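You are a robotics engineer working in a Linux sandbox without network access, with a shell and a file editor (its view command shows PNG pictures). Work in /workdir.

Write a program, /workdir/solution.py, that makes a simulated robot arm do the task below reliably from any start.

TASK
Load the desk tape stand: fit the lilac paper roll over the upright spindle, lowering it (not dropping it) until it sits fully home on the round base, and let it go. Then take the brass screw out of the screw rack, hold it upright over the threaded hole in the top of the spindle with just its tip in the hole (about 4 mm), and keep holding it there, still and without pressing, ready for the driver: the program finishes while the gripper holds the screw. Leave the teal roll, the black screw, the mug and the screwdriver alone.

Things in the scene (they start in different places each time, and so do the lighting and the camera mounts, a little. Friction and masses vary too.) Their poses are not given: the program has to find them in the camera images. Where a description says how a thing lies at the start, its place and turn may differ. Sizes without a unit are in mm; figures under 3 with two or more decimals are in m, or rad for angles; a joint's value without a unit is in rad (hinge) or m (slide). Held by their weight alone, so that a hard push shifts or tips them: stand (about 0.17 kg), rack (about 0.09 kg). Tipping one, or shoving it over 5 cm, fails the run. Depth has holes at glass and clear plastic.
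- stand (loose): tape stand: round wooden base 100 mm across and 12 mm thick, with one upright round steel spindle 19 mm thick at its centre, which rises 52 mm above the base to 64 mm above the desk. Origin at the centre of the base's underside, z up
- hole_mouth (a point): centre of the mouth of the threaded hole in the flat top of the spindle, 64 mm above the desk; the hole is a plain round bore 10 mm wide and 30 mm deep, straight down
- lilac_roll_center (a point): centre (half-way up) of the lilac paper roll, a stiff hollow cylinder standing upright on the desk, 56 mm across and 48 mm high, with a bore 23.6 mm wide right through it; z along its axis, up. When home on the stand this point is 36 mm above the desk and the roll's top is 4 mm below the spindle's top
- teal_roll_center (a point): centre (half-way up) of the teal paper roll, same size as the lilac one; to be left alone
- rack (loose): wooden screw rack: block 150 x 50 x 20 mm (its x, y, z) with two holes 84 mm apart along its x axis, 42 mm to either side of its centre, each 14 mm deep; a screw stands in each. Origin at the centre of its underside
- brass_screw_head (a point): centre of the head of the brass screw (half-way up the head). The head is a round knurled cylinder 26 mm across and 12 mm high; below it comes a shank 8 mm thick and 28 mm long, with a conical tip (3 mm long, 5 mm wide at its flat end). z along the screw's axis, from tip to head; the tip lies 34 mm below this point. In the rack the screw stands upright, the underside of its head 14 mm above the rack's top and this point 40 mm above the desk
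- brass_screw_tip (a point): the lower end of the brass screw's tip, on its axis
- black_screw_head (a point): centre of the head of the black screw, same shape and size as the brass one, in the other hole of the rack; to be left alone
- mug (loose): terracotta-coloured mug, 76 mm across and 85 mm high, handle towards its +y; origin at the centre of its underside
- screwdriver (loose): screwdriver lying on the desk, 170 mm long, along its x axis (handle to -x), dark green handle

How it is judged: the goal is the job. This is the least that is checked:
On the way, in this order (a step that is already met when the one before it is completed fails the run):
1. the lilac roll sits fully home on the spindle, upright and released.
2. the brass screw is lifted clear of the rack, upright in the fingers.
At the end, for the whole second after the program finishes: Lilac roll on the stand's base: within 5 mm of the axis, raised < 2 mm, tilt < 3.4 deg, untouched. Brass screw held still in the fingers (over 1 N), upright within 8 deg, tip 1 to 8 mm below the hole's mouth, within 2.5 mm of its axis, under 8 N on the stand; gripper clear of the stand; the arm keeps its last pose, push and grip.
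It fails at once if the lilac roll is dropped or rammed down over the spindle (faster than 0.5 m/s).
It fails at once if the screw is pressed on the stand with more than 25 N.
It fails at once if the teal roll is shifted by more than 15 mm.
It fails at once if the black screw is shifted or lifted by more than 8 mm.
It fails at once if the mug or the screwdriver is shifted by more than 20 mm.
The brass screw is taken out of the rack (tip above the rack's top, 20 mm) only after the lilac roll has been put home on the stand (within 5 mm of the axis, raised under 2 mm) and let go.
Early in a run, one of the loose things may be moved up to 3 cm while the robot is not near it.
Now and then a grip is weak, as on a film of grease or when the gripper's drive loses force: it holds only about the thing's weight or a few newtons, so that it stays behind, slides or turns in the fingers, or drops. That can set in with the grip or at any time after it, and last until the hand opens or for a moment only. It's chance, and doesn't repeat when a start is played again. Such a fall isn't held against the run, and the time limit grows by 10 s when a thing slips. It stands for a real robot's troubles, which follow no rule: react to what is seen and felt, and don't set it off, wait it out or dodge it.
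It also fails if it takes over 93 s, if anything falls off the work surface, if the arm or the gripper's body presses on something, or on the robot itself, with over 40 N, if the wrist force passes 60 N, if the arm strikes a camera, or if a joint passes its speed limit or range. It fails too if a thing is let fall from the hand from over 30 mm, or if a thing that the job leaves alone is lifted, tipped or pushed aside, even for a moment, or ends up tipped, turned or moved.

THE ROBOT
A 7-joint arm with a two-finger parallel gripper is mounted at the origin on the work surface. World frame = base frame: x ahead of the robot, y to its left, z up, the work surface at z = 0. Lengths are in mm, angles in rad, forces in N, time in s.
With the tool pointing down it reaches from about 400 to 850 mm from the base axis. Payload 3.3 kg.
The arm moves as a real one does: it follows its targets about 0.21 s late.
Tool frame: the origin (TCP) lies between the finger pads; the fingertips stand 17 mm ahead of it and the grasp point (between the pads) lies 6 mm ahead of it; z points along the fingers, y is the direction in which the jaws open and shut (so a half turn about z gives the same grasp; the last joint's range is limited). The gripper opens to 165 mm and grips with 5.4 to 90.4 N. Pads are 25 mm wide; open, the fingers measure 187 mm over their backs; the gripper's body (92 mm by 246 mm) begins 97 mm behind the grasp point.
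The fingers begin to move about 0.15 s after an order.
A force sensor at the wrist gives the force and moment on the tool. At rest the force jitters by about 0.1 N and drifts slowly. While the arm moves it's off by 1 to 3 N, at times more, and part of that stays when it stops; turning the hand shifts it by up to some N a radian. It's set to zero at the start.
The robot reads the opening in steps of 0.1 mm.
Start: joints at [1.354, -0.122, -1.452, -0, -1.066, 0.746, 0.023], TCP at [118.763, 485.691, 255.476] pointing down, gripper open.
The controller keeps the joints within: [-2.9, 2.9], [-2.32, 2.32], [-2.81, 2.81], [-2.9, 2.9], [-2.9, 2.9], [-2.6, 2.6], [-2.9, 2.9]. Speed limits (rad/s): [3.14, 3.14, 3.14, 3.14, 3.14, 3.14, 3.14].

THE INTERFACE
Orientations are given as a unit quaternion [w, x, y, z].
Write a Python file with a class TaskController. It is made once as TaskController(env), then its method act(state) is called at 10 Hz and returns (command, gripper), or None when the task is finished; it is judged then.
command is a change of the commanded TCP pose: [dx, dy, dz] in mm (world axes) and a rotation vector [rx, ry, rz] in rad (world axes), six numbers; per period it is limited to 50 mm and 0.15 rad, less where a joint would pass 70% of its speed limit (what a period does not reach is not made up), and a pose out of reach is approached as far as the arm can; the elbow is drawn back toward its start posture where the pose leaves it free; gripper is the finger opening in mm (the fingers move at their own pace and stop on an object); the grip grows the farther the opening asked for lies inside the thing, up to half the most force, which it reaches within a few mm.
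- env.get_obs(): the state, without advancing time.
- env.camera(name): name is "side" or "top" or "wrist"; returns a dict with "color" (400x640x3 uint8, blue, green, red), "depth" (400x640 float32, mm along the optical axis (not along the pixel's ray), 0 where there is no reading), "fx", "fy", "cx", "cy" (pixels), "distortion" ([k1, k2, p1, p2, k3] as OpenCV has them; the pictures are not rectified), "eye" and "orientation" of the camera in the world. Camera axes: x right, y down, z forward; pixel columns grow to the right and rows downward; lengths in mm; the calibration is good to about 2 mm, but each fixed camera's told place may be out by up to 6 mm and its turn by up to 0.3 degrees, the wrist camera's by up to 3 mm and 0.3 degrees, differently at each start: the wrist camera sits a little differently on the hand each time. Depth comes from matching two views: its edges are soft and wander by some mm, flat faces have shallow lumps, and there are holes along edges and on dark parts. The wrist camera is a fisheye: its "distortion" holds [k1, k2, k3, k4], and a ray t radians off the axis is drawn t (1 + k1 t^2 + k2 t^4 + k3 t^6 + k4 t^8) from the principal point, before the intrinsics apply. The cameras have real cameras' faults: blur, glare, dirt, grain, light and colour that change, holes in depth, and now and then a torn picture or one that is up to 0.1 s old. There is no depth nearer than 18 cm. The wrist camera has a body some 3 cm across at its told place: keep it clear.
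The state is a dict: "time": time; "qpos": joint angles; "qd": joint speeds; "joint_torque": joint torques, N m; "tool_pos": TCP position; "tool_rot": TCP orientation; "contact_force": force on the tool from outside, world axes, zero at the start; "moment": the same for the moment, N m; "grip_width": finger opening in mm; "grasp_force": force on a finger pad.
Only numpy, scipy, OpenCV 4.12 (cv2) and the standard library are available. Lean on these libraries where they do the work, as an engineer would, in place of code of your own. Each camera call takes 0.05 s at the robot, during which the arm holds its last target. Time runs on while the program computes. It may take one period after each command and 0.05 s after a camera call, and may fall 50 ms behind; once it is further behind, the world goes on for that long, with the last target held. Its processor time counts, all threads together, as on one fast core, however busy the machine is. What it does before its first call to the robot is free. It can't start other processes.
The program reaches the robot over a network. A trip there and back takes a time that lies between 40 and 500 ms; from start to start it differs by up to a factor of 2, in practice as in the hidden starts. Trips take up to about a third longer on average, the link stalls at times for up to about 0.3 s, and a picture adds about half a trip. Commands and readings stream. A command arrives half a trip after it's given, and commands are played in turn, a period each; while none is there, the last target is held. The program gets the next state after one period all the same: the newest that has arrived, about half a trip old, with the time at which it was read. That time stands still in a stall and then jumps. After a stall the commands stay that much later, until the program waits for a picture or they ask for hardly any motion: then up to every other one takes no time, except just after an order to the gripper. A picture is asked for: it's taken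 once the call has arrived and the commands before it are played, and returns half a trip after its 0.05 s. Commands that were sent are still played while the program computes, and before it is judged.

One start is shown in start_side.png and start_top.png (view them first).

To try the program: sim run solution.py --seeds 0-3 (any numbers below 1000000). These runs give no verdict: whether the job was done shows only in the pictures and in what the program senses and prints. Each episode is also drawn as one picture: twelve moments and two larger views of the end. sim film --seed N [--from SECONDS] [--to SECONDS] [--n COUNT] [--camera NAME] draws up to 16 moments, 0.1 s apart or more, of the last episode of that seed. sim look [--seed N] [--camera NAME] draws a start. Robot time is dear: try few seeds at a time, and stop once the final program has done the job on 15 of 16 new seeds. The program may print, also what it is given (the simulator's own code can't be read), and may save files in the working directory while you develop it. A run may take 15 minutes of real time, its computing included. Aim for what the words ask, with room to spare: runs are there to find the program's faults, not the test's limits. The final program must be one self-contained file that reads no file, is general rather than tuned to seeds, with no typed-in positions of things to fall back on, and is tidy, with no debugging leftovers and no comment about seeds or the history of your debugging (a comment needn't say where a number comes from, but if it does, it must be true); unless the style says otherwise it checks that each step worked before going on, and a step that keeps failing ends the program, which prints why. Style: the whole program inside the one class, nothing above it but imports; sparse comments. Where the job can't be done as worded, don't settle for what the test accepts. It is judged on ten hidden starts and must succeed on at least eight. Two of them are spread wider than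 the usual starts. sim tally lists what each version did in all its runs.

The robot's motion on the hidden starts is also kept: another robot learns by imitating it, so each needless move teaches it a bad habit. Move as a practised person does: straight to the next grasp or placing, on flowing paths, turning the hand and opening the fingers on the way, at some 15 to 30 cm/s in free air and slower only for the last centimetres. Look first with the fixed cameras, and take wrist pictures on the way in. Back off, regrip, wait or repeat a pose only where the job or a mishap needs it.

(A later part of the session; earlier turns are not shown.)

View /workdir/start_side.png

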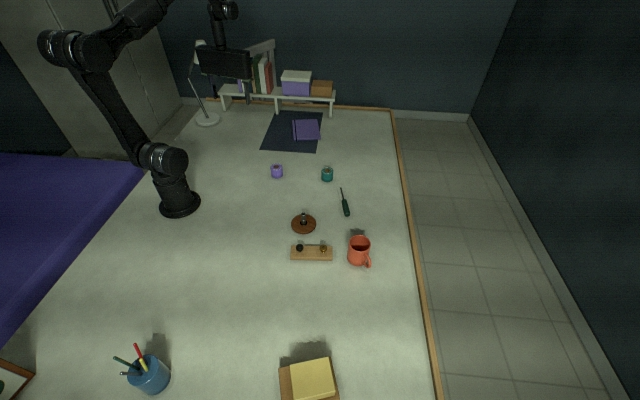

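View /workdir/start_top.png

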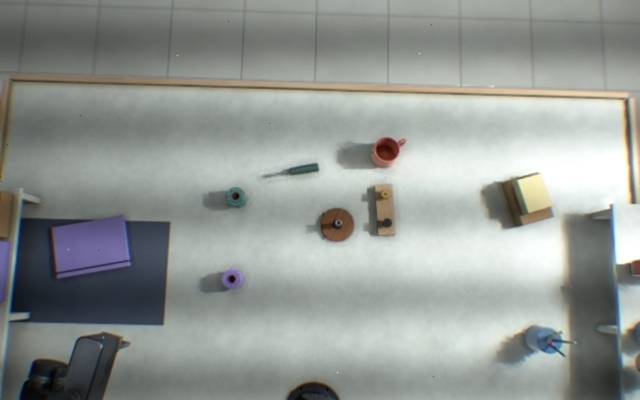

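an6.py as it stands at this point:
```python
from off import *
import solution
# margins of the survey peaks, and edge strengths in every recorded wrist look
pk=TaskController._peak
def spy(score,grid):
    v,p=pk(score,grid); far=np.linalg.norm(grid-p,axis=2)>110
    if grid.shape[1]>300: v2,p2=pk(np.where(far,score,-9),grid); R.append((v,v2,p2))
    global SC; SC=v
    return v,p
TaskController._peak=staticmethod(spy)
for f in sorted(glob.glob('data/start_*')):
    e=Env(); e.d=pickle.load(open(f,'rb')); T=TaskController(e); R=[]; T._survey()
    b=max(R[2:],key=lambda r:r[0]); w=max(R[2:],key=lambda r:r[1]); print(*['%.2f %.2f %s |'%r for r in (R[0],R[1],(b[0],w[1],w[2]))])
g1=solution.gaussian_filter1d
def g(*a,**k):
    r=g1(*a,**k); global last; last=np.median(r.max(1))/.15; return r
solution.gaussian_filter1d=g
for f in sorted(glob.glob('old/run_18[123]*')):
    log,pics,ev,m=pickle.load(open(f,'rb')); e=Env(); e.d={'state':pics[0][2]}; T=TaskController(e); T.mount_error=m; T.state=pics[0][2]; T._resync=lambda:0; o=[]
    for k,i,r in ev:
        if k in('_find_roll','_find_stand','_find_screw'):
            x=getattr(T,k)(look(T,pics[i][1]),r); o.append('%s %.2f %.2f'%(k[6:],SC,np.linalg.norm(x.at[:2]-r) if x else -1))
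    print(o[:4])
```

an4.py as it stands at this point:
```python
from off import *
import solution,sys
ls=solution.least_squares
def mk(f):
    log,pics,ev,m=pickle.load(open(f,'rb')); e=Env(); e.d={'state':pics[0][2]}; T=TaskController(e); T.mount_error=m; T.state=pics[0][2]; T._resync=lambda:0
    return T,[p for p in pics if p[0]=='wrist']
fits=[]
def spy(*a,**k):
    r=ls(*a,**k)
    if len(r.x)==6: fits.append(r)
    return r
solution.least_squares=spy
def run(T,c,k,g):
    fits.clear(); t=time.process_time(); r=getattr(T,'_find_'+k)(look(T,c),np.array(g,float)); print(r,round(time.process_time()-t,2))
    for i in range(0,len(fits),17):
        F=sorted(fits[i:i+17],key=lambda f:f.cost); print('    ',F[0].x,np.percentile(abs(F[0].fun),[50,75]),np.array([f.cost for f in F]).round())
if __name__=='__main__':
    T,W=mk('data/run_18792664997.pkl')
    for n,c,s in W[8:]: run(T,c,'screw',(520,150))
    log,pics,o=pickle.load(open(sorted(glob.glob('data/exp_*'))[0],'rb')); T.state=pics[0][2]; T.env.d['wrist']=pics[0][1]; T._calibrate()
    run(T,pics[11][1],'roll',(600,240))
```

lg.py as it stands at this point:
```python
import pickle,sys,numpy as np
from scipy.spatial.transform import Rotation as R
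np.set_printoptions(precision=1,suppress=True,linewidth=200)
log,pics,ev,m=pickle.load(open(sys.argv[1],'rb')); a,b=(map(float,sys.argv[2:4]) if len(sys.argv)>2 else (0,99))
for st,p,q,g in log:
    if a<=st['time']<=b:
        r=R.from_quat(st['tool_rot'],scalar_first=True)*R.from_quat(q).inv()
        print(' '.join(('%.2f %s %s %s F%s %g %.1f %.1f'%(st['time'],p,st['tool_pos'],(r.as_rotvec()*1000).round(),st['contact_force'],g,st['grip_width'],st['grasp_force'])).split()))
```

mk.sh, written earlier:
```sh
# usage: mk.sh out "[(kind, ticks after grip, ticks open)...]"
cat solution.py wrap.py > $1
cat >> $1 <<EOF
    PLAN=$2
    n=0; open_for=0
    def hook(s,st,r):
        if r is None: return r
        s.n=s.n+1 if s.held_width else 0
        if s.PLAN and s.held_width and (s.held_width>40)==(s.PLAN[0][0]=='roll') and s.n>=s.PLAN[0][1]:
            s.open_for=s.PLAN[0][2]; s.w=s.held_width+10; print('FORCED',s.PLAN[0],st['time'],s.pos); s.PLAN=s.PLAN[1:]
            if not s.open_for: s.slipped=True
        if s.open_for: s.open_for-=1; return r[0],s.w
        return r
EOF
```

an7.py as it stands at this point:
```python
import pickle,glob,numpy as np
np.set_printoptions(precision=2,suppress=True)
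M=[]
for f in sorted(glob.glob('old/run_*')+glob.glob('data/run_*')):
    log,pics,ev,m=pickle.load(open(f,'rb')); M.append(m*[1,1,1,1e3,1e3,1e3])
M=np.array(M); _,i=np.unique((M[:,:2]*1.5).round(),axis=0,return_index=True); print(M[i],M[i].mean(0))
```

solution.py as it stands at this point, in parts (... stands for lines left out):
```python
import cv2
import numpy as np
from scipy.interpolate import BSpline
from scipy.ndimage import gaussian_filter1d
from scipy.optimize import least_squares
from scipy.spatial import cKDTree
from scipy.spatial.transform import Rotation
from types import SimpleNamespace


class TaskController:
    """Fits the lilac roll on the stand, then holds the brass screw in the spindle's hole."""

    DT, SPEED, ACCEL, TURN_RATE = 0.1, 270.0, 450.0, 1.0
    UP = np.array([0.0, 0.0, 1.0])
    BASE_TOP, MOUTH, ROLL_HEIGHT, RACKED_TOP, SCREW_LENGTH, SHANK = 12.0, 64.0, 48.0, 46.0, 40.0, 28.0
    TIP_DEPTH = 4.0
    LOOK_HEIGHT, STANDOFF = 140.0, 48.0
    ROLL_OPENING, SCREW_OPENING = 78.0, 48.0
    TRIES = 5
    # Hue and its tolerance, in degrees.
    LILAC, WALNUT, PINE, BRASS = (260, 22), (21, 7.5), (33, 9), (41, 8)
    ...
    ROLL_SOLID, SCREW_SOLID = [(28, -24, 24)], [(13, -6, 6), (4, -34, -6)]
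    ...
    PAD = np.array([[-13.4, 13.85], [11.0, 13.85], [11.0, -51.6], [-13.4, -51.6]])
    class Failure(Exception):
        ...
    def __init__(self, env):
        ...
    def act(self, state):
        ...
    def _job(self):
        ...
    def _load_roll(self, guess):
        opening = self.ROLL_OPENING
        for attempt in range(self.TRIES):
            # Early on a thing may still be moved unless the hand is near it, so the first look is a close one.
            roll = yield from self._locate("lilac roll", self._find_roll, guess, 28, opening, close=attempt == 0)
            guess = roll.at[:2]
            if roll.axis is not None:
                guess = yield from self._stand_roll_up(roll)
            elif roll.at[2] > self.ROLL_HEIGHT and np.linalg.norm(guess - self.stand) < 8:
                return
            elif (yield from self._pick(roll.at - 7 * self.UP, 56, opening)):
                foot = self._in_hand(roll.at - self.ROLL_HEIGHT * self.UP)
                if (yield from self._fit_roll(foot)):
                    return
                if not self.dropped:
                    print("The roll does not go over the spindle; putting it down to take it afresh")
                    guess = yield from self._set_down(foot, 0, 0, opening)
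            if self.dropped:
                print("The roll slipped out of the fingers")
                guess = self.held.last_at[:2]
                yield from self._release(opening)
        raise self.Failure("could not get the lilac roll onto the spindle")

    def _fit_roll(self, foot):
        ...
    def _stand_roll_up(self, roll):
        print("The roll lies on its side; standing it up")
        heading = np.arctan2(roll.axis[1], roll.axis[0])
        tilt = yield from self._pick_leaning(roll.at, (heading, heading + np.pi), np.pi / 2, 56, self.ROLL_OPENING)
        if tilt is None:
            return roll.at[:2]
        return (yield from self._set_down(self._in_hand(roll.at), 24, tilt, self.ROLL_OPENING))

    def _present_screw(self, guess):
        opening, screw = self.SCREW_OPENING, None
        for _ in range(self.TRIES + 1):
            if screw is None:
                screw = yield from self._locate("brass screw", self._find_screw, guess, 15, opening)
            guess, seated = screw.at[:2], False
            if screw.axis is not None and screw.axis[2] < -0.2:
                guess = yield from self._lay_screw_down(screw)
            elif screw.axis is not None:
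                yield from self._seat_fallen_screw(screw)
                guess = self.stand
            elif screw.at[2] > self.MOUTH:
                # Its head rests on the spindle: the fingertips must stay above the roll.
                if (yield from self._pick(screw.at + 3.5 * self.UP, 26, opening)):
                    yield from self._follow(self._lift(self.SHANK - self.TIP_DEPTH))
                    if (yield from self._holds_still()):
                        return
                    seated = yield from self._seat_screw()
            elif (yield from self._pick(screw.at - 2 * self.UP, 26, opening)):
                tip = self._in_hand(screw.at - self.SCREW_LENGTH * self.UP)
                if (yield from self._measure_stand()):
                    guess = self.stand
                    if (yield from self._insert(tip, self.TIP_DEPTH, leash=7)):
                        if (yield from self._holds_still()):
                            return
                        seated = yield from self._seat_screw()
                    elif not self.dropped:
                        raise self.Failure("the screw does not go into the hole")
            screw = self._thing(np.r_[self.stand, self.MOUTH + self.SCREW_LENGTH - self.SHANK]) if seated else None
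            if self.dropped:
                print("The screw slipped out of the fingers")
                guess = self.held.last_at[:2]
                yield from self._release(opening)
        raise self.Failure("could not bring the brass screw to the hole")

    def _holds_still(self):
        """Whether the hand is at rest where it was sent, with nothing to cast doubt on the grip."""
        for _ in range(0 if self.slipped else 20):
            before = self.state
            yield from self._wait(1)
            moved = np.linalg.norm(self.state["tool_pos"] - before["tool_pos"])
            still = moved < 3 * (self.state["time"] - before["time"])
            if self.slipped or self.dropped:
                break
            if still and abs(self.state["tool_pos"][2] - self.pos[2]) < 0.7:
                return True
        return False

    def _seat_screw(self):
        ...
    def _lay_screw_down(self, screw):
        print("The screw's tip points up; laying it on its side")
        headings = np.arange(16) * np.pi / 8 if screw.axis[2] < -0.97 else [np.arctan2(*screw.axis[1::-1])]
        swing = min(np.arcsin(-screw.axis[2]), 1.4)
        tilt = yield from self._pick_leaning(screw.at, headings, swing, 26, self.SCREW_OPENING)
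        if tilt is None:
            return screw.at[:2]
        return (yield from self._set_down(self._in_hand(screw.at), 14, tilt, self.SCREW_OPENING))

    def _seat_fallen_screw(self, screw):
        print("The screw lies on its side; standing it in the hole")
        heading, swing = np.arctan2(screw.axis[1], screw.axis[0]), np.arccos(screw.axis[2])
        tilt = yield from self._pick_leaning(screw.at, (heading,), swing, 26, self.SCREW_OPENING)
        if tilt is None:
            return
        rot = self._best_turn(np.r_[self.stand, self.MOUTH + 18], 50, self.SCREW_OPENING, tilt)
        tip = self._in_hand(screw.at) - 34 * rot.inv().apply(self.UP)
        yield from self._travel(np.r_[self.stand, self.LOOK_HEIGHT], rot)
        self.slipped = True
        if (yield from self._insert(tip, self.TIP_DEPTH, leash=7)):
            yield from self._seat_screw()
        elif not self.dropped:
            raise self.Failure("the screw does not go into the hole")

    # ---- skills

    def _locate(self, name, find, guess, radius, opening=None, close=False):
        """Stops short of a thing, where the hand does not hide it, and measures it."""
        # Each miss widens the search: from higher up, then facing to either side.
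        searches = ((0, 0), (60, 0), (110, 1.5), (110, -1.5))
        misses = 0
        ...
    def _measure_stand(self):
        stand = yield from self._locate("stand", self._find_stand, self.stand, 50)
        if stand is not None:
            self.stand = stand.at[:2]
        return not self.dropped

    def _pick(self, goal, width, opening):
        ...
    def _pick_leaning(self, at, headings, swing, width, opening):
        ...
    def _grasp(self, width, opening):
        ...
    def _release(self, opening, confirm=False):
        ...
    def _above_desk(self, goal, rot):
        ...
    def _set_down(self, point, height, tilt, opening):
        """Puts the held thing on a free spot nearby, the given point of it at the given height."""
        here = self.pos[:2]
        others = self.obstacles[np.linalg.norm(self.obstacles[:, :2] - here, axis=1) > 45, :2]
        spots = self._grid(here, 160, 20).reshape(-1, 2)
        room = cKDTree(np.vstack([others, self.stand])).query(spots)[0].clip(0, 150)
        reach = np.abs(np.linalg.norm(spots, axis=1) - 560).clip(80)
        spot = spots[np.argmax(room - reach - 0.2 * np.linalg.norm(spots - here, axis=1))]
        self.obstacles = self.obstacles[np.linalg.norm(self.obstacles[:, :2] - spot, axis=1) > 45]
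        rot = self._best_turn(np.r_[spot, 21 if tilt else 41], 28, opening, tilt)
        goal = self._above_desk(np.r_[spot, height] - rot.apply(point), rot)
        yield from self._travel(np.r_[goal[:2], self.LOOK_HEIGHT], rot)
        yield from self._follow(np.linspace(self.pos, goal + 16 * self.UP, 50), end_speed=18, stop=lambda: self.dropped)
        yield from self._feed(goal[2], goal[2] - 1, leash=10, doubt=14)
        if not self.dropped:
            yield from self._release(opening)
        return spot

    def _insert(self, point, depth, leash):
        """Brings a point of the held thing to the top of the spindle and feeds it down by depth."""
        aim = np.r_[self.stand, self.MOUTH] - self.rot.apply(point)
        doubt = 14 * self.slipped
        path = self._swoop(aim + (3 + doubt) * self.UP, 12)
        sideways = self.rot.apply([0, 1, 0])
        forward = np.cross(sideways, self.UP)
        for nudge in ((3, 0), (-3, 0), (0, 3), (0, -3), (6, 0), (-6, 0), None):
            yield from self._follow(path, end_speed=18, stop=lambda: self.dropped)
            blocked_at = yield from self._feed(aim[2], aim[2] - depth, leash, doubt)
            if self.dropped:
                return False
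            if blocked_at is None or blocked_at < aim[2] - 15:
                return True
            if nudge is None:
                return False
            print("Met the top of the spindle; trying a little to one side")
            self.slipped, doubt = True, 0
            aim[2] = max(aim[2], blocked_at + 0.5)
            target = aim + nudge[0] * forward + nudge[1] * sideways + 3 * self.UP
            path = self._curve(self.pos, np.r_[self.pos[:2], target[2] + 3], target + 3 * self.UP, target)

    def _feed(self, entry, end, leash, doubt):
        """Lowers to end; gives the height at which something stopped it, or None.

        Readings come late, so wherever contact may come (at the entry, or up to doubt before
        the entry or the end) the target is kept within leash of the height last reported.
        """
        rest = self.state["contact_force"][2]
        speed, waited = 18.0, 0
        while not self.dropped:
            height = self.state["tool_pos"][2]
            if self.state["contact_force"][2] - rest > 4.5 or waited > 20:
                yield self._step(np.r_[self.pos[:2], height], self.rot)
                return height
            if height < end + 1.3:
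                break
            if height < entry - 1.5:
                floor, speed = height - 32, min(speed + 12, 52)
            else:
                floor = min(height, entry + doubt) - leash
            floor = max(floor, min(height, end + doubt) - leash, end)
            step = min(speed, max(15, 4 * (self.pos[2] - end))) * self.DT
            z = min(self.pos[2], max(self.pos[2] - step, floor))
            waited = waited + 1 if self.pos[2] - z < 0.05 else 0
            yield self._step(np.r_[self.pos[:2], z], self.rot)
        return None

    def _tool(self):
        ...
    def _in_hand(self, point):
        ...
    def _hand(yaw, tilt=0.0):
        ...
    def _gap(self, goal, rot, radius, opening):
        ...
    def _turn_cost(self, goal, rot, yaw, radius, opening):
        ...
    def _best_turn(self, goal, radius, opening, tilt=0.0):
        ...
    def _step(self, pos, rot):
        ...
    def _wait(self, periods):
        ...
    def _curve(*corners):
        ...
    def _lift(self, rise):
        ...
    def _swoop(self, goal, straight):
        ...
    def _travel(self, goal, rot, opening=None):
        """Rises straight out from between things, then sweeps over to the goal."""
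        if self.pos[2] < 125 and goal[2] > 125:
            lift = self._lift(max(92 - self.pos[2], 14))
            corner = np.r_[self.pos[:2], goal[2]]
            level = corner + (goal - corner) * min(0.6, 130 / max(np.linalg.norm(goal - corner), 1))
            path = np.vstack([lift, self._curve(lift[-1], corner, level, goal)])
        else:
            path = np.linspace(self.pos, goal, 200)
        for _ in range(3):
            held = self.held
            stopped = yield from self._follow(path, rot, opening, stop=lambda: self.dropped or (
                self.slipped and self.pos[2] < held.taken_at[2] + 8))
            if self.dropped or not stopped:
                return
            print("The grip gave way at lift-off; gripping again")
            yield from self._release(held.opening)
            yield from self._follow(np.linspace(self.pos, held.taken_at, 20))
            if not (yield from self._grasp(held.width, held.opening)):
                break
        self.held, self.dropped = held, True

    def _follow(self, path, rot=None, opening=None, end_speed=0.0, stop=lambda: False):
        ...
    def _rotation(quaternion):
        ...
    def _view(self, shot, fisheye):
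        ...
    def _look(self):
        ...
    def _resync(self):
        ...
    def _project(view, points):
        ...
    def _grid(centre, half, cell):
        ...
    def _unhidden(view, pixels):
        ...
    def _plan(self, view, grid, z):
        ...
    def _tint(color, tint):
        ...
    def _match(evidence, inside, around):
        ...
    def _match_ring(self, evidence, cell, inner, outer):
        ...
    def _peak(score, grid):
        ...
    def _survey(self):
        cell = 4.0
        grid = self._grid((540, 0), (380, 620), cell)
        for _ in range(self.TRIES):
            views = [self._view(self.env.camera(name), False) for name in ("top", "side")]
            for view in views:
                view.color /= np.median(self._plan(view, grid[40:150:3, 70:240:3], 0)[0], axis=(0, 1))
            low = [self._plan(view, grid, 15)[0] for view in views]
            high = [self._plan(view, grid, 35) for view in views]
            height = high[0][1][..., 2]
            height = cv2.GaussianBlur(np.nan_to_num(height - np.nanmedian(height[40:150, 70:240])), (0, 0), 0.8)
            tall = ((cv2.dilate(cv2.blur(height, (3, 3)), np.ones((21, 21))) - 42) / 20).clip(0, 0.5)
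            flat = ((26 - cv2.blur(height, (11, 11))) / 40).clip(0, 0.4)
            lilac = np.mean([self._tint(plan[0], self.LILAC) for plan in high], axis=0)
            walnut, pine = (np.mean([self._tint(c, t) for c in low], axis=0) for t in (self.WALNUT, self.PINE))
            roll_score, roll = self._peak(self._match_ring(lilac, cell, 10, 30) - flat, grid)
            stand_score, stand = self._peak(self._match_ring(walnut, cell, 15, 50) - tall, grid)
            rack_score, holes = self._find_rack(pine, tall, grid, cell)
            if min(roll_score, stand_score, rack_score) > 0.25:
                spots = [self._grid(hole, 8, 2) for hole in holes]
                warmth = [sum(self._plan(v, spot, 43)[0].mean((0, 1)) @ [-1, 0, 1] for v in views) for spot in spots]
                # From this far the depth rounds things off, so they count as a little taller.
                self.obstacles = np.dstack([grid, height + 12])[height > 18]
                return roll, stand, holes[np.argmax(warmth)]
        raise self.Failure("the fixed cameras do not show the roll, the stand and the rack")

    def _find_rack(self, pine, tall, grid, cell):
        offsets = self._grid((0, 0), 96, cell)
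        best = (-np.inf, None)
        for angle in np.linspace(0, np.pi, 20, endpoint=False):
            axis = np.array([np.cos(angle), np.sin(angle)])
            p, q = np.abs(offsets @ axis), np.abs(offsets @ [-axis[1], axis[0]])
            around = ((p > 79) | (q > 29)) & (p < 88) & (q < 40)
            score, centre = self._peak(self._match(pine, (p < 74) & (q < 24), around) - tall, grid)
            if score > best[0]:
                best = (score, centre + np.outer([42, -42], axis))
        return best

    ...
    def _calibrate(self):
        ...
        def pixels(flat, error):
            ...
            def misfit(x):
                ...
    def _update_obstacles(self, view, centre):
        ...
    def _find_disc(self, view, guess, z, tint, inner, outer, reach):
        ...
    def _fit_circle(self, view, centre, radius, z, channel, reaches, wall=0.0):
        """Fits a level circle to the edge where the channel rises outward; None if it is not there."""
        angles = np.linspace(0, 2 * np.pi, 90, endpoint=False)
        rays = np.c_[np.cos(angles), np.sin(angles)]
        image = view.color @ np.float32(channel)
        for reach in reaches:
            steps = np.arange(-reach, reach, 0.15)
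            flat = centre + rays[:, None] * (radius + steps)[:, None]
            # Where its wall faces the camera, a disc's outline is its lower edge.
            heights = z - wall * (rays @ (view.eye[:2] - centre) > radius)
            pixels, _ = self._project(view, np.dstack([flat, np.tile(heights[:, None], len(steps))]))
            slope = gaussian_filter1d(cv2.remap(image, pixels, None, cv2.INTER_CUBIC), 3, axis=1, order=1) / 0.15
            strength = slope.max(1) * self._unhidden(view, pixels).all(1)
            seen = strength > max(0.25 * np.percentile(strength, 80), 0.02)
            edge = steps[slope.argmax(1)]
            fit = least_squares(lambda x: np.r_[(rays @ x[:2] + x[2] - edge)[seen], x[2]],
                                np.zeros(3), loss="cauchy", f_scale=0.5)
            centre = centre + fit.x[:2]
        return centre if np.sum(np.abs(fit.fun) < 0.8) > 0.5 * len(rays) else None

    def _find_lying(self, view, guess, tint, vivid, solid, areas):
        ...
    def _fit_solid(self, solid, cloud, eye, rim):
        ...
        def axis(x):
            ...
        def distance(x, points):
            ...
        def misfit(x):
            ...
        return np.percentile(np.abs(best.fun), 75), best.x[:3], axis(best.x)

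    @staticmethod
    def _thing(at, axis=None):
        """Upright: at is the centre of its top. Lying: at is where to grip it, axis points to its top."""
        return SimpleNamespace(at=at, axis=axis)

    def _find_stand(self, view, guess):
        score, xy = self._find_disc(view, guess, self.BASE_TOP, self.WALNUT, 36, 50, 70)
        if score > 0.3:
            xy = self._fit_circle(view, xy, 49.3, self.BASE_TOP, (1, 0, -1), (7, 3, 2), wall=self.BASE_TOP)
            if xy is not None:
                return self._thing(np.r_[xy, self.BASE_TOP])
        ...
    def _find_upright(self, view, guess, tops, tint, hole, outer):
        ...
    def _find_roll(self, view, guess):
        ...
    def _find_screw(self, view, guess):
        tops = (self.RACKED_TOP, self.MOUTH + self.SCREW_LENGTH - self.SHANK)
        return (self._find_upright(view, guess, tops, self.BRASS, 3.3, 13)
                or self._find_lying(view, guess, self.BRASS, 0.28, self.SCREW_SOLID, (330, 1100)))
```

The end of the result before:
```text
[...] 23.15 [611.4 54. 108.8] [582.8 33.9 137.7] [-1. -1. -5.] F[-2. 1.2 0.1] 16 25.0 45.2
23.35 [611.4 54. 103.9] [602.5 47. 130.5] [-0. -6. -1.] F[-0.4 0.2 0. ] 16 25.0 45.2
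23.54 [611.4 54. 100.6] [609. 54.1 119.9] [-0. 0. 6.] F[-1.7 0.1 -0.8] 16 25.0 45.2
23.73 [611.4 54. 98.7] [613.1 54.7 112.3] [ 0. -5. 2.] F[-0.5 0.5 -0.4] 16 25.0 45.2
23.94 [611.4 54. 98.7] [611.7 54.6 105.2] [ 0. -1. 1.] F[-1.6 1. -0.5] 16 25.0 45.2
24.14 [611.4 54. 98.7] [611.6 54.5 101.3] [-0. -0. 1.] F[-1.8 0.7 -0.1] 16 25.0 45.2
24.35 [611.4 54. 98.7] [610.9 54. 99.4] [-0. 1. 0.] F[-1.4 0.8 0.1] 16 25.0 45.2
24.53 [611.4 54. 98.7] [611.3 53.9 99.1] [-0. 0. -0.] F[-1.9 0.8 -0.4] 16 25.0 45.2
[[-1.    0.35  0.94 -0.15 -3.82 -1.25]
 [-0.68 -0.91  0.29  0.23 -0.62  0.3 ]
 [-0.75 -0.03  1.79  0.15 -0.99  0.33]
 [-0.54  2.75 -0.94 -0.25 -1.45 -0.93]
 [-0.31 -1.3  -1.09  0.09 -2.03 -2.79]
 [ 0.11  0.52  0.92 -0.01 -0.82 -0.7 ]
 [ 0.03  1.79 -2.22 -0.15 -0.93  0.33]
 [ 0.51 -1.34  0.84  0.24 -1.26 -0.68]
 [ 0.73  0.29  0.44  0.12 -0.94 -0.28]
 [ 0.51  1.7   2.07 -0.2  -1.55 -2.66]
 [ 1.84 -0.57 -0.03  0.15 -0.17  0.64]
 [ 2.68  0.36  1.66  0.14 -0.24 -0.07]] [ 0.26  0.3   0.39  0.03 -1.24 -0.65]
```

```bash
cd /workdir; python3 - <<'E'
s=open('solution.py').read()
def rep(a,b):
    global s
    assert s.count(a)==1,a
    s=s.replace(a,b)
def cut(a,b,new):
    global s
    i=s.index(a); j=s.index(b,i); s=s[:i]+new+s[j:]
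cut("    def _present_screw","    def _holds_still",'''    def _present_screw(self, guess):
        screw = None
        for _ in range(self.TRIES + 1):
            screw = screw or (yield from self._locate("brass screw", self._find_screw, guess, 15, self.SCREW_OPENING))
            guess = screw.at[:2]
            if screw.axis is None:
                take = self._raise_seated_screw if screw.at[2] > self.MOUTH else self._carry_racked_screw
                if (yield from take(screw)):
                    if (yield from self._holds_still()):
                        return
                    if (yield from self._seat_screw()):
                        screw = self._thing(np.r_[self.stand, self.SEATED_TOP])
                        continue
            elif screw.axis[2] < -0.2:
                guess = yield from self._lay_screw_down(screw)
            else:
                guess = yield from self._seat_fallen_screw(screw)
            screw = None
            if self.dropped:
                print("The screw slipped out of the fingers")
                guess = self.held.last_at[:2]
                yield from self._release(self.SCREW_OPENING)
        raise self.Failure("could not bring the brass screw to the hole")

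    def _carry_racked_screw(self, screw):
        if not (yield from self._pick(screw.at - 2 * self.UP, self.HEAD_WIDTH, self.SCREW_OPENING)):
            return False
        tip = self._in_hand(screw.at - self.SCREW_LENGTH * self.UP)
        return (yield from self._measure_stand()) and (yield from self._insert_screw(tip))

    def _raise_seated_screw(self, screw):
        # Gripped high, so that the fingertips stay above the roll.
        if not (yield from self._pick(screw.at + 3.5 * self.UP, self.HEAD_WIDTH, self.SCREW_OPENING)):
            return False
        yield from self._follow(self._lift(self.SHANK - self.TIP_DEPTH))
        return True

    def _insert_screw(self, tip):
        if not (yield from self._insert(tip, self.TIP_DEPTH, leash=7)) and not self.dropped:
            raise self.Failure("the screw does not go into the hole")
        return not self.dropped

''')
cut("        tilt = yield from self._pick_leaning(screw.at, (heading,)","    # ---- skills",'''        tilt = yield from self._pick_leaning(screw.at, (heading,), swing, self.HEAD_WIDTH, self.SCREW_OPENING)
        if tilt is None:
            return screw.at[:2]
        rot = self._best_turn(np.r_[self.stand, self.MOUTH + 18], 50, self.SCREW_OPENING, tilt)
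        tip = self._in_hand(screw.at) - 34 * rot.inv().apply(self.UP)
        yield from self._travel(np.r_[self.stand, self.LOOK_HEIGHT], rot)
        self.slipped = True  # a grip taken from a lying pose is as uncertain as one that slipped
        if (yield from self._insert_screw(tip)):
            yield from self._seat_screw()
        return self.stand

''')
rep("headings, swing, 26, self","headings, swing, self.HEAD_WIDTH, self")
rep('''        tilt = yield from self._pick_leaning(roll.at, (heading, heading + np.pi), np.pi / 2, 56, self.ROLL_OPENING)
''','''        headings = (heading, heading + np.pi)
        tilt = yield from self._pick_leaning(roll.at, headings, np.pi / 2, self.ROLL_WIDTH, self.ROLL_OPENING)
''')
rep("roll.at - 7 * self.UP, 56, opening","roll.at - 6 * self.UP, self.ROLL_WIDTH, opening")
cut("    BASE_TOP, MOUTH","    TRIES",'''    BASE_TOP, MOUTH, TIP_DEPTH = 12.0, 64.0, 4.0
    ROLL_WIDTH, ROLL_HEIGHT, ROLL_OPENING = 56.0, 48.0, 78.0
    HEAD_WIDTH, SCREW_LENGTH, SHANK, SCREW_OPENING = 26.0, 40.0, 28.0, 48.0
    # Height of the screw's top in the rack, and with its head resting on the spindle.
    RACKED_TOP, SEATED_TOP = 46.0, 76.0
    LOOK_HEIGHT, STANDOFF = 140.0, 52.0
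''')
rep("(self.RACKED_TOP, self.MOUTH + self.SCREW_LENGTH - self.SHANK)","(self.RACKED_TOP, self.SEATED_TOP)")
rep("self.pos[2]) < 0.7:","self.pos[2]) < 1.3:")
rep("height < end + 1.3","height < end + 1.5")
rep('''            if blocked_at is None or blocked_at < aim[2] - 15:
''','''            # A stop well past the entry is the base, met early by a roll that slid down in the fingers.
            if blocked_at is None or blocked_at < aim[2] - 26:
''')
rep("> 0.5 * len(rays)","> 0.42 * len(rays)")
rep("            rack_score, holes = self._find_rack(pine, tall, grid, cell)","""            pine *= np.linalg.norm(grid - stand, axis=2) > 50
            rack_score, holes = self._find_rack(pine, bulky, grid, cell)""")
rep("            flat = (","            bulky = ((cv2.blur(height, (19, 19)) - 28) / 20).clip(0, 1)\n            flat = (")
rep("def _find_rack(self, pine, tall,","def _find_rack(self, pine, penalty,")
rep("around) - tall, grid)","around) - penalty, grid)")
rep("            tall = (","            # Penalties that rule out look-alikes of the wrong height.\n            tall = (")
rep('''        yield from self._follow(np.linspace(self.pos, goal + 16 * self.UP, 50), end_speed=18, stop=lambda: self.dropped)
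''','''        path = np.linspace(self.pos, goal + 16 * self.UP, 50)
        yield from self._follow(path, end_speed=18, stop=lambda: self.dropped)
''')
rep('''        """Rises straight out from between things, then sweeps over to the goal."""''','''        """Rises straight out from between things, then sweeps over to the goal; regrips if need be."""''')
rep("from types import SimpleNamespace\n","")
s="from types import SimpleNamespace\n\n"+s
open('solution.py','w').write(s)
E
python3 an6.py | head -8; cat > an8.py <<'E'
from an4 import *
for f in sorted(glob.glob('old/run_19[89]*')+glob.glob('data/run_*')):
    T,W=mk(f); log,pics,ev,m=pickle.load(open(f,'rb')); st=[r for k,i,r in ev if k=='_find_stand'][-1].at[:2]
    r=T._find_roll(look(T,W[-1][1]),st); print(f[-15:],r and r.at-np.r_[st,0])
E
python3 an8.py; mv data/run_* old/; sh mk.sh drop.py "[('roll',45,3),('screw',15,3)]"; sh mk.sh miss.py "[]"; cat >> miss.py <<'E'
    def _in_hand(s,p): return Base._in_hand(s,p)+[4,0,0]
E
sim run drop.py --seeds 12-13 | grep -v drawn; sim run miss.py --seeds 14 | grep -v drawn
```

```text
0.66 0.03 [ 236. -620.] | 0.90 0.37 [ 548. -116.] | 0.66 0.46 [ 624. -564.] |
0.73 0.03 [400. 620.] | 0.71 0.26 [ 556. -156.] | 0.62 0.27 [ 572. -152.] |
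0.65 0.05 [184. 616.] | 0.79 0.48 [ 564. -296.] | 0.70 0.42 [ 612. -564.] |
0.70 0.03 [180. 620.] | 0.86 0.29 [ 748. -172.] | 0.62 0.40 [ 612. -568.] |
0.61 0.03 [176. 620.] | 0.79 0.27 [ 716. -212.] | 0.60 0.36 [ 608. -564.] |
0.71 0.01 [176. 576.] | 0.91 0.25 [ 740. -116.] | 0.82 0.31 [ 652. -560.] |
0.60 0.08 [160. 588.] | 0.87 0.36 [ 600. -108.] | 0.69 0.41 [ 600. -572.] |
0.66 0.07 [180. 620.] | 0.90 0.28 [ 624. -196.] | 0.71 0.48 [ 608. -568.] |
20204959664.pkl [ 0.38 -1.02 60.  ]
20211395625.pkl [ 0.3  -0.55 60.  ]
19888041678.pkl [ 0.3  -0.56 60.  ]
19889863348.pkl [ 0.13 -0.82 60.  ]
19897154333.pkl [ 0.31 -0.55 60.  ]
19907925222.pkl [ 0.49 -0.69 60.  ]
19976275094.pkl [ 0.19 -0.6  60.  ]
19988904694.pkl [ 0.2  -0.34 60.  ]
seed 12: ran (53.44 s, 0.59 s of it while the program computed)
  peaks (forces smoothed over 0.04 s; joint_speed as a share of its limit): {'wrist_N': 15.83, 'joint_speed': 0.51}
  printed:
    4.5 _find_roll [480. 380.] (array([481.68, 379.56,  48.  ]), None) sc 0.93 bias [0. 0. 0.]
    10.0 _find_stand [548.  56.] (array([552.19,  54.94,  12.  ]), None) sc 0.90 bias [ 0.1  0.  -0.1]
    FORCED ('roll', 45, 3) 11.4083 [552.27  54.97 100.24]
    The roll slipped out of the fingers
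    14.7 _find_roll [552.62  54.8 ] (array([546.38,  65.64,  60.  ]), None) sc 0.86 bias [ 0.2 -0.3  0.1]
    19.0 _find_stand [552.19  54.94] (array([547.95,  65.84,  12.  ]), None) sc 0.83 bias [ 0.1  0.  -0.1]
    26.4 _find_screw [ 459.94 -167.02] (array([ 460.6 , -171.56,   46.  ]), None) sc 0.96 bias [-0.   0.1 -0. ]
    FORCED ('screw', 15, 3) 29.95 [485.62 -38.14 140.  ]
    The screw slipped out of the fingers
    32.9 _find_screw [494.55  15.06] (array([489.44,  10.81,  13.28]), array([0.09, 0.94, 0.34])) sc 0.19 bias [ 0.  -0.4  0.1]
    The screw lies on its side; standing it in the hole
    The screw may have shifted in the fingers; seating it in the hole for a new grip
    48.4 _find_screw [547.95  65.84] (array([548.11,  65.36,  76.  ]), None) sc 0.92 bias [-0.6  0.4 -0.1]
    Done: the roll is home and the screw's tip is held in the hole
    /workdir/data/run_20477340815.pkl end F [ 0.14 -0.65 -3.06] err [ 0.2  -0.12 -0.3 ] 24.966 45.2
seed 13: ran (88.28 s, 1.97 s of it while the program computed)
  peaks (forces smoothed over 0.04 s; joint_speed as a share of its limit): {'wrist_N': 59.84, 'joint_speed': 0.38}
  printed:
    5.4 _find_roll [496. 180.] (array([493.08, 176.07,  48.  ]), None) sc 0.89 bias [0. 0. 0.]
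    10.4 _find_stand [704. 104.] (array([720.28,  82.72,  12.  ]), None) sc 0.93 bias [-0.  -0.1 -0. ]
    FORCED ('roll', 45, 3) 12.3917 [720.33  82.75  90.11]
    The roll slipped out of the fingers
    15.8 _find_roll [720.58  82.54] (array([720.32,  89.52,  60.  ]), None) sc 0.92 bias [ 0.2 -0.6 -0.1]
    18.6 _find_screw [ 516.06 -223.02] (array([ 513.84, -231.04,   46.  ]), None) sc 0.98 bias [ 0.   0.3 -0. ]
    FORCED ('screw', 15, 3) 22.1333 [ 573.18 -114.1   140.  ]
    The screw slipped out of the fingers
    25.9 _find_screw [608.65 -43.52] (array([605.05, -55.94,  12.16]), array([ 0.49,  0.87, -0.01])) sc 0.15 bias [ 0.1  0.2 -0. ]
    The screw lies on its side; standing it in the hole
    Met the top of the spindle; trying a little to one side
    The screw may have shifted in the fingers; seating it in the hole for a new grip
    46.2 _find_screw [720.28  82.72] (array([671.27, -49.86,  11.38]), array([-0.38, -0.92, -0.03])) sc 0.19 bias [-0.6 -0.2  0. ]
    49.4 _find_screw [671.27 -49.86] (array([674.86, -50.95,  11.71]), array([-0.36, -0.93, -0.05])) sc 0.18 bias [ 0.2 -0.4  0. ]
    The screw lies on its side; standing it in the hole
    A finger met something on the way down
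    57.5 _find_screw [674.86 -50.95] (array([678.87, -43.83,  13.32]), array([-0.43, -0.82,  0.36])) sc 0.19 bias [0. 0. 0.]
    The screw lies on its side; standing it in the hole
    Met the top of the spindle; trying a little to one side
    Met the top of the spindle; trying a little to one side
    The screw may have shifted in the fingers; seating it in the hole for a new grip
    76.8 _find_screw [720.28  82.72] None sc 0.18 bias [ 0.3 -0.4 -0.4]
    78.7 _find_screw [720.28  82.72] None sc 0.21 bias [ 0.3 -0.2 -0.4]
    81.4 _find_screw [720.28  82.72] None sc 0.15 bias [ 0.1 -0.1 -0. ]
    86.7 _find_screw [720.28  82.72] None sc 0.20 bias [-0.1  0.5 -0.1]
    Giving up: cannot find the brass screw in a pose it can be worked with
    /workdir/data/run_20552890719.pkl end F [ 0.49 -0.77  0.08] err [-1.13 -0.15  0.  ] 47.994 0.0
2 run
seed 14: ran (48.98 s, 0.32 s of it while the program computed)
  peaks (forces smoothed over 0.04 s; joint_speed as a share of its limit): {'wrist_N': 32.57, 'joint_speed': 0.25}
  printed:
    5.9 _find_roll [524. 180.] (array([529.63, 175.  ,  48.  ]), None) sc 0.94 bias [0. 0. 0.]
    11.5 _find_stand [644. -56.] (array([633.46, -53.54,  12.  ]), None) sc 0.75 bias [ 0.1  0.  -0. ]
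    Met the top of the spindle; trying a little to one side
    Met the top of the spindle; trying a little to one side
    Met the top of the spindle; trying a little to one side
    Met the top of the spindle; trying a little to one side
    26.1 _find_screw [ 426.52 -142.57] (array([ 429.4 , -151.98,   46.  ]), None) sc 0.99 bias [-0.1 -0.1  0. ]
    31.6 _find_stand [633.46 -53.54] None sc 0.31 bias [-0.  -0.2  0. ]
    33.6 _find_stand [633.46 -53.54] (array([596.3 , -62.86,  12.  ]), None) sc 0.71 bias [ 0.1  0.4 -0.1]
    35.5 _find_stand [596.3  -62.86] (array([596.07, -62.83,  12.  ]), None) sc 0.62 bias [ 0.  -0.3  0.2]
    Met the top of the spindle; trying a little to one side
    Met the top of the spindle; trying a little to one side
    The screw may have shifted in the fingers; seating it in the hole for a new grip
    Done: the roll is home and the screw's tip is held in the hole
    /workdir/data/run_20696377425.pkl end F [-0.11 -0.31 -1.68] err [-0.08 -0.02 -0.26] 24.966 45.2
1 run
```

```bash
cd /workdir; python3 lg.py data/run_20696377425.pkl 12.5 19; echo; python3 lg.py data/run_20552890719.pkl 12 88 | awk -F'F' '{split($2,a,"]"); n=split(a[1],b," "); if (b[n]>8) print}'; echo;  python3 lg.py data/run_20477340815.pkl 11.3 14
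```

```text
12.55 [637.5 -52.8 103.9] [624.7 -48.9 132.9] [-0. -4. 3.] F[ 1.9 -0.4 -3.6] 46 54.7 45.2
12.67 [637.5 -52.8 102.1] [632.2 -52.1 127.7] [-0. -3. -0.] F[ 0.1 0.2 -0.6] 46 54.7 45.2
12.78 [637.5 -52.8 100.3] [634.6 -54.4 121.9] [ 0. 1. -3.] F[ 0.1 -0.2 -1.4] 46 54.7 45.2
12.89 [637.5 -52.8 98.5] [636.7 -54.1 117.7] [ 0. 1. -3.] F[ 0.2 0.8 -1. ] 46 54.7 45.2
12.98 [637.5 -52.8 96.7] [638.9 -54.1 114.3] [-0. -4. -3.] F[ 0.6 1. -1.4] 46 54.7 45.2
13.08 [637.5 -52.8 94.9] [638.5 -54.1 110.8] [-0. -3. -2.] F[-0.1 0.6 -2. ] 46 54.7 45.2
13.18 [637.5 -52.8 94.3] [637.7 -53.8 108. ] [ 0. -0. -2.] F[ 0.1 0.8 -1.2] 46 54.7 45.2
13.28 [637.5 -52.8 106.1] [637.5 -53.5 106.1] [ 0. 0. -1.] F[0. 0.2 3.6] 46 54.7 45.2
13.39 [637.5 -52.8 108. ] [637.8 -53.4 105.7] [-0. -1. -1.] F[-1.3 0.2 10.3] 46 54.7 45.2
13.47 [638.2 -52.6 112. ] [638.1 -53.3 105.5] [-0. -2. -0.] F[-1.8 0.2 14.3] 46 54.7 45.2
13.59 [639.8 -52.3 112.2] [638.6 -53.2 105. ] [-0. -3. -1.] F[-2.9 0.5 20.5] 46 54.7 45.2
13.68 [640.4 -52.2 109.6] [638.9 -53.1 104.7] [-0. -4. -1.] F[-3.5 0.5 25.2] 46 54.7 45.2
13.78 [640.4 -52.2 106.6] [639.3 -52.9 104.4] [-0. -5. -1.] F[-4.1 0.5 28.6] 46 54.7 45.2
13.87 [640.4 -52.2 102.4] [639.4 -52.9 104.3] [-0. -6. -1.] F[-4.4 0.6 28.6] 46 54.7 45.2
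13.97 [640.4 -52.2 97.2] [638.9 -53. 104.8] [-0. -4. 1.] F[-2.7 0.3 16.9] 46 54.7 45.2
14.09 [640.4 -52.2 93.8] [638. -53.4 105.8] [-0. -1. -1.] F[0.2 0.4 2.2] 46 54.7 45.2
14.18 [640.4 -52.2 93.8] [637.5 -53.2 107. ] [0. 1. 0.] F[-0.2 0.1 -1.9] 46 54.7 45.2
14.28 [640.4 -52.2 93.8] [637.9 -52.9 108.7] [0. 2. 0.] F[ 0.1 0.6 -1.6] 46 54.7 45.2
14.39 [640.4 -52.2 93.8] [639.8 -52.7 108.6] [-0. -1. -0.] F[ 0.2 0.4 -1.5] 46 54.7 45.2
14.48 [640.4 -52.2 93.8] [639.8 -52.5 107.3] [ 0. 1. -0.] F[-0.3 0.5 -1.4] 46 54.7 45.2
14.59 [640.4 -52.2 93.8] [639.7 -52.3 105.8] [ 0. 2. -2.] F[-1.9 0.9 6.8] 46 54.7 45.2
14.68 [640.4 -52.2 93.2] [640.5 -52. 105.2] [-0. 0. -3.] F[-4.1 0.4 19.1] 46 54.7 45.2
14.78 [640.4 -52.2 88. ] [641.3 -51.7 104.6] [-0. -2. -3.] F[-4.8 1.3 25. ] 46 54.7 45.2
14.89 [640.4 -52.2 82.8] [642.6 -51. 103.7] [-0. -6. -2.] F[-3.7 0.2 23. ] 46 54.6 45.2
14.97 [640.4 -52.2 77.6] [643. -50.8 103.5] [-1. -7. -1.] F[-3.8 0.6 23.8] 46 54.6 45.2
15.09 [640.4 -52.2 72.4] [643.2 -50.6 103.3] [-1. -8. -1.] F[-3.3 0. 23.8] 46 54.6 45.2
15.16 [640.4 -52.2 71.2] [643.3 -50.6 103.2] [-1. -8. -1.] F[-3.7 0.3 24.1] 46 54.5 45.2
15.29 [640.4 -52.2 71.2] [643.3 -50.6 103.2] [-1. -8. -1.] F[-3.8 0.5 24.8] 46 54.5 45.1
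15.39 [640.4 -52.2 70.5] [644.3 -50.2 102.5] [ -1. -10. -1.] F[-2.7 2.2 25. ] 46 54.5 45.1
15.49 [640.4 -52.2 68.6] [646.4 -49.6 100.6] [ -0. -15. -1.] F[-0.9 3.5 29.9] 46 54.3 45.1
15.58 [640.4 -52.2 98.2] [648.6 -49.1 98.2] [ 0. -21. -0.] F[ 0.3 4.5 33.5] 46 54.3 45.1
15.69 [640.4 -52.2 99.4] [651.7 -48.8 94.2] [ 0. -28. 0.] F[ 1.5 5.5 31.7] 46 54.3 45.2
15.79 [640.4 -52.2 101.6] [654.4 -48.4 89.9] [ 1. -34. 0.] F[ 3.6 6.5 29.6] 46 54.3 45.2
15.89 [640.2 -52.2 104.8] [655.6 -48.2 87.4] [ 1. -37. 0.] F[ 4.4 6.5 28.6] 46 54.3 45.2
15.97 [639.6 -52.3 109.4] [656. -48.1 86.5] [ 1. -38. 1.] F[ 4.3 6.5 30.2] 46 54.3 45.2
16.08 [638. -52.7 112.4] [656.3 -48.1 85.3] [ 1. -39. 1.] F[ 4.8 5.8 29.8] 46 54.3 45.2
16.18 [635.4 -53.2 112. ] [656.3 -48.2 85.2] [ 1. -38. 1.] F[ 6.5 4.1 20.7] 46 54.3 45.2
16.27 [634.5 -53.3 109.6] [645.5 -48.7 86.3] [ 1. -10. 3.] F[-0.6 0.9 -3. ] 46 54.3 45.2
16.38 [634.5 -53.3 106.6] [639.6 -49. 90. ] [1. 5. 4.] F[-0.3 0.9 -2.1] 46 54.3 45.2
16.49 [634.5 -53.3 102.4] [640.6 -50.1 95.8] [1. 2. 3.] F[-0.8 0.3 -1.7] 46 54.3 45.2
16.59 [634.5 -53.3 97.2] [641.1 -51.1 100.7] [ 0. -1. 1.] F[-0.1 0.9 -1.6] 46 54.3 45.2
16.66 [634.5 -53.3 92. ] [640.4 -51.7 103.9] [ 0. -0. 1.] F[ 0.1 0.6 -1.9] 46 54.3 45.2
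16.77 [634.5 -53.3 92. ] [639.2 -52.5 108.7] [ 0. -1. -0.] F[ 0.1 0.2 -1. ] 46 54.3 45.2
16.87 [634.5 -53.3 92. ] [638. -53.1 111.5] [-0. -1. -1.] F[-0.3 -0.3 -1.2] 46 54.3 45.2
16.99 [634.5 -53.3 92. ] [636.6 -53.6 111.9] [-0. -2. -1.] F[-0.2 0.1 -0.9] 46 54.3 45.2
17.07 [634.5 -53.3 92. ] [635.6 -53.8 109.5] [-0. -1. -1.] F[ 0.1 0.3 -1.3] 46 54.3 45.2
17.17 [634.5 -53.3 92. ] [634.5 -53.7 106.3] [-0. 0. -1.] F[-0.3 0.2 -1.3] 46 54.3 45.2
17.25 [634.5 -53.3 86.8] [634.5 -53.7 103.7] [-0. -1. -1.] F[-0.8 0.9 1.6] 46 54.3 45.2
17.39 [634.5 -53.3 99.5] [638.1 -53.8 99.5] [ -1. -10. -3.] F[2.6 0.8 6.7] 46 54.3 45.2
17.48 [634.5 -53.3 101. ] [636.1 -53.7 96. ] [-0. -5. -2.] F[-0.1 0.2 -1.6] 46 54.3 45.2
17.55 [634.5 -53.3 103.5] [634.4 -53.5 93.3] [-0. -0. -2.] F[-0.3 0.6 -2.2] 46 54.3 45.2
17.69 [634.7 -53.1 107.4] [634.1 -53.5 91.7] [ 0. 1. -1.] F[ 0.2 0.5 -1.4] 46 54.3 45.2
17.78 [635.2 -52.3 111.9] [634.1 -53.5 91.6] [ 0. 1. -1.] F[-0. 0.5 -1.6] 46 54.3 45.2
17.88 [636.4 -50.6 112.2] [634.2 -53.5 91.2] [ 0. 1. -1.] F[-0.3 0.2 -0.8] 46 54.3 45.2
17.98 [636.9 -49.8 109.6] [633.9 -53.5 90.2] [ 0. 2. -1.] F[-0.2 0.4 -2. ] 46 54.3 45.2
18.07 [636.9 -49.8 106.6] [633.4 -53.5 91.1] [ 0. 4. -1.] F[ 0.4 0.1 -2.1] 46 54.3 45.2
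18.19 [636.9 -49.8 102.4] [633.3 -53.5 95. ] [ 0. 5. -1.] F[ 0.1 0.2 -2. ] 46 54.3 45.2
18.29 [636.9 -49.8 97.2] [633.7 -53.5 99.3] [ 0. 4. -1.] F[-0.6 0.2 -1.6] 46 54.3 45.2
18.39 [636.9 -49.8 92. ] [634.2 -53.5 103.9] [ 0. 2. -1.] F[-0.1 0.2 -2.2] 46 54.3 45.2
18.45 [636.9 -49.8 92. ] [634.7 -53.6 106.6] [ 0. 1. -1.] F[ 0.2 -0.2 -1.6] 46 54.3 45.2
18.59 [636.9 -49.8 92. ] [636. -53.4 110.5] [-0. -1. -3.] F[-0.2 0.4 -1.8] 46 54.3 45.2
18.68 [636.9 -49.8 92. ] [636.3 -53.1 110.8] [-0. -1. -4.] F[-0.3 0.1 -1.7] 46 54.3 45.2
18.77 [636.9 -49.8 92. ] [636.3 -52.6 110.6] [-0. -1. -4.] F[-0.2 0.3 -1.4] 46 54.3 45.2
18.89 [636.9 -49.8 92. ] [637. -51.4 107.5] [-0. -1. -2.] F[ 0.1 -0.3 -1.6] 46 54.3 45.2
18.99 [636.9 -49.8 86.8] [637.8 -50.5 102. ] [-0. -3. -1.] F[-0.3 -0. -1. ] 46 54.3 45.2

13.29 [720.3 82.8 56. ] [720.6 82.5 76.6] [ 0. -0. -1.] F[ 0.6 0.4 10. ] 78 49.2 9.5
13.39 [720.3 82.8 56. ] [720.7 82.6 76.5] [-0. -0. -1.] F[-4.5 0.1 28.6] 78 46.6 14.6
13.48 [720.3 82.8 56. ] [720.8 82.6 76.3] [-0. -1. -0.] F[-8.7 -0.1 43.1] 78 46.4 22.0
13.59 [720.3 82.8 58.1] [720.8 82.6 76.1] [-0. -2. -0.] F[-12.2 -0.5 53.6] 78 46.4 27.3
13.69 [720.3 82.8 64.5] [722. 82.7 76.1] [-0. -6. 0.] F[-11.6 -0.3 58. ] 78 46.4 29.3
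13.79 [720.3 82.8 75.2] [723.7 82.6 75.9] [ -0. -11. 5.] F[-9.5 -2.2 54.6] 78 48.2 25.6
13.89 [720.3 82.8 90.1] [727.7 79.4 75.4] [ -5. -21. 5.] F[ -1.4 -10.2 51.2] 78 68.5 23.6
13.99 [719.8 82.6 108.4] [730. 78. 75.5] [ -6. -26. 6.] F[-1.5 -9.3 47.8] 78 76.7 21.9
14.09 [717.7 82.1 123.7] [730.2 77.8 75.5] [ -6. -27. 15.] F[-1.2 -9.3 46.5] 78 77.7 21.2
14.19 [714. 81.1 134.1] [730.3 77.8 75.6] [ -6. -26. 31.] F[ 0. -8.7 39.4] 78 77.9 17.8
14.29 [709. 79.8 139.2] [729.8 78.3 76.1] [ -6. -25. 50.] F[ 2. -4.3 19.2] 78 78.0 8.5
42.85 [722.3 69.1 88.9] [723. 68.1 95.9] [ 2. -4. 0.] F[ 3.1 -1. 8.8] 16 25.0 45.2
42.95 [722.3 69.1 88.8] [723.1 68. 95.8] [ 2. -5. 0.] F[ 3. -0.9 9.4] 16 25.0 45.2
43.04 [722.3 69.1 88.8] [723.1 68. 95.8] [ 2. -5. 0.] F[ 2.9 -0.9 9.7] 16 25.0 45.2
43.12 [722.3 69.1 95.7] [723.1 68. 95.7] [ 3. -5. 0.] F[ 2.8 -1. 11.5] 16 25.0 45.2
43.25 [722.3 69.1 95.7] [723. 68.3 95.5] [ 4. -5. 1.] F[ 3.2 -2.2 13.8] 48 25.0 45.2
43.34 [722.3 69.1 95.7] [722.9 68.5 95.4] [ 5. -6. 2.] F[ 3.3 -2.8 14.3] 48 25.0 45.2
43.44 [722.3 69.1 95.7] [722.9 68.6 95.3] [ 6. -6. 2.] F[ 3.6 -3.1 14.5] 48 25.0 45.2
43.53 [722.3 69.1 96.7] [722.9 68.6 95.3] [11. -2. -5.] F[ 3.5 -3.1 14.7] 48 25.0 45.2
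43.64 [722.3 69.1 99.7] [722.9 68.5 95.3] [ 26. 10. -27.] F[ 3.5 -2.7 14.6] 48 25.0 45.2
43.75 [722.3 69.1 104.8] [722.9 68.3 95. ] [ 49. 30. -62.] F[ 1.8 5. 10. ] 48 26.0 0.2
54.64 [673.3 -54.9 27.6] [673.5 -54.5 25.5] [-0. -6. 6.] F[-2. -0.1 8.8] 48 48.0 0.4
54.75 [673.3 -54.9 33.7] [673.5 -54.5 25.5] [ 0. -7. 7.] F[-2.3 -0.2 9. ] 48 48.0 0.4
54.84 [673.3 -54.9 44.1] [673.5 -54.5 25.5] [ 0. -7. 7.] F[-2.4 -0.2 9.4] 48 48.0 0.4
54.92 [673.3 -54.9 58.5] [673.5 -54.5 25.5] [ 0. -7. 7.] F[-2.5 -0.3 9.5] 48 48.0 0.4
55.03 [673.3 -54.9 77.1] [673.5 -54.5 25.4] [ 0. -7. 7.] F[-2.4 -0.2 9.5] 48 48.0 0.4
55.15 [673.3 -54.9 97.2] [673.5 -54.4 25.5] [ 1. -6. 6.] F[-1.9 0.1 8.4] 48 48.0 0.0
68.66 [719.5 92. 105.4] [720.6 88.1 101. ] [-3. -3. 0.] F[0.1 1.9 8.1] 16 25.0 45.2
73.78 [720. 86.1 96.8] [720.8 84.9 96.5] [-6. -6. -1.] F[0.1 1. 8.9] 48 25.0 45.2
73.88 [720. 86.1 96.8] [720.8 85.1 96.4] [-8. -5. 0.] F[ 0.3 0.8 10.2] 48 25.0 45.2
73.97 [720. 86.1 96.8] [720.8 85. 96.3] [-8. -6. -0.] F[ 0.4 1. 11.1] 48 25.0 45.2
74.07 [720. 86.1 97.7] [720.7 85. 96.2] [-15. -3. 6.] F[ 0.6 1. 11.4] 48 25.0 45.2
74.17 [720. 86.1 100.3] [720.8 85.1 96.2] [-34. 5. 26.] F[ 0.3 0.9 10.8] 48 25.0 45.2
74.26 [720. 86.1 104.6] [720.9 85.1 96.2] [-63. 20. 56.] F[ 0.2 0.8 10.7] 48 25.3 13.7

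11.41 [552.3 55. 100.2] [553.9 54.1 114.1] [ 1. -4. -4.] F[-0.2 0.8 -1.3] 46 54.3 45.2
11.52 [552.3 55. 98.4] [553.2 54. 110.3] [ 0. -2. -3.] F[ 0. 0.3 -0.8] 46 54.3 45.2
11.60 [552.3 55. 96.6] [552.8 54. 108.1] [ 0. -1. -3.] F[-0.5 0.6 -0.6] 46 54.3 45.2
11.72 [552.3 55. 94.8] [552.6 54.2 105.4] [ 0. -0. -2.] F[-0.4 0.9 -0.9] 46 54.3 45.2
11.82 [552.3 55. 91.8] [552.6 54.5 103.4] [ 0. -0. -2.] F[-0.4 0.5 -1.3] 46 54.3 45.2
11.89 [552.3 55. 87.6] [552.6 54.6 102.1] [ 0. -0. -1.] F[-0.2 0.7 0. ] 46 61.6 0.0
11.99 [552.3 55. 82.4] [552.8 54.7 100.3] [ 0. -1. -1.] F[0.1 0.3 0.3] 46 65.4 0.0
12.11 [552.3 55. 77.2] [552.6 54.8 98.1] [ 0. -1. -1.] F[-0.3 0.5 0.1] 46 66.0 0.0
12.22 [552.3 55. 72. ] [552.6 54.8 95.8] [ 0. -0. -1.] F[-0.4 0.2 -0.1] 46 52.6 0.0
12.31 [552.3 55. 72. ] [552.6 54.8 93.4] [ 0. -0. -1.] F[-0. 0.7 0.4] 78 47.0 0.0
12.42 [552.3 55. 72. ] [552.6 54.8 89.4] [ 0. -0. -1.] F[-0.7 0.9 -0. ] 78 46.1 0.0
12.51 [552.3 55. 72. ] [552.6 54.8 85.3] [ 0. -0. -1.] F[-0.1 0.8 0.5] 78 46.1 0.0
12.61 [552.3 55. 74.2] [552.5 54.8 80.4] [ 0. -0. -1.] F[-0.5 1. 0.6] 78 46.1 0.0
12.69 [552.3 55. 80.7] [552.3 54.8 76.8] [ 0. 1. -1.] F[-0.7 2.6 11.8] 78 45.9 7.7
12.82 [552.3 55. 91.5] [554.6 52.3 76.7] [-5. -5. 4.] F[ 0.5 -5.8 13. ] 78 60.4 6.1
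12.88 [551.8 54.9 106.7] [555.8 52.1 76.8] [-5. -8. 7.] F[ 0.9 -1.7 15. ] 78 72.2 7.1
13.02 [549.9 54.7 122.5] [556.2 51.9 76.8] [-6. -9. 23.] F[ 1. -3. 15.3] 78 77.6 7.5
13.09 [546.1 54.4 133.5] [556.3 51.9 76.8] [-6. -9. 49.] F[ 0.9 -3.6 15.3] 78 77.9 7.5
13.22 [541.1 53.9 139. ] [555. 52.8 77.4] [-4. -6. 81.] F[ 1. -2.6 -0. ] 78 78.0 0.0
13.31 [534. 53.2 140. ] [549.8 55.4 81.4] [ -2. 8. 118.] F[ 0.4 0.8 -2.5] 78 78.0 0.0
13.42 [522.9 52.1 140. ] [550.1 55.8 94.3] [ -1. 6. 157.] F[-0.3 0.8 -1.2] 78 78.0 0.0
13.51 [513.5 51.1 140. ] [551.9 55.5 108.3] [ -0. -1. 184.] F[ 1.2 -0.2 -0.2] 78 78.0 0.0
13.62 [507.7 50.6 140. ] [549.2 54.8 122.9] [ -0. -2. 197.] F[0.5 0.7 0.6] 78 78.0 0.0
13.72 [504.1 50.2 140. ] [545. 54.1 132. ] [ -0. -2. 198.] F[-0.8 -0.3 0.4] 78 78.0 0.0
13.81 [501.9 50. 140. ] [540.7 53.5 138.2] [ -0. -5. 187.] F[0.1 0.4 1.3] 78 78.0 0.0
13.92 [500.9 49.9 140. ] [531.7 52.5 141.3] [ -0. -4. 155.] F[-0.2 0.7 1.3] 78 78.0 0.0
14.00 [500.9 49.9 140. ] [523.9 51.5 142.1] [ -0. -3. 123.] F[ 0.4 1.2 -0.1] 78 78.0 0.0
```

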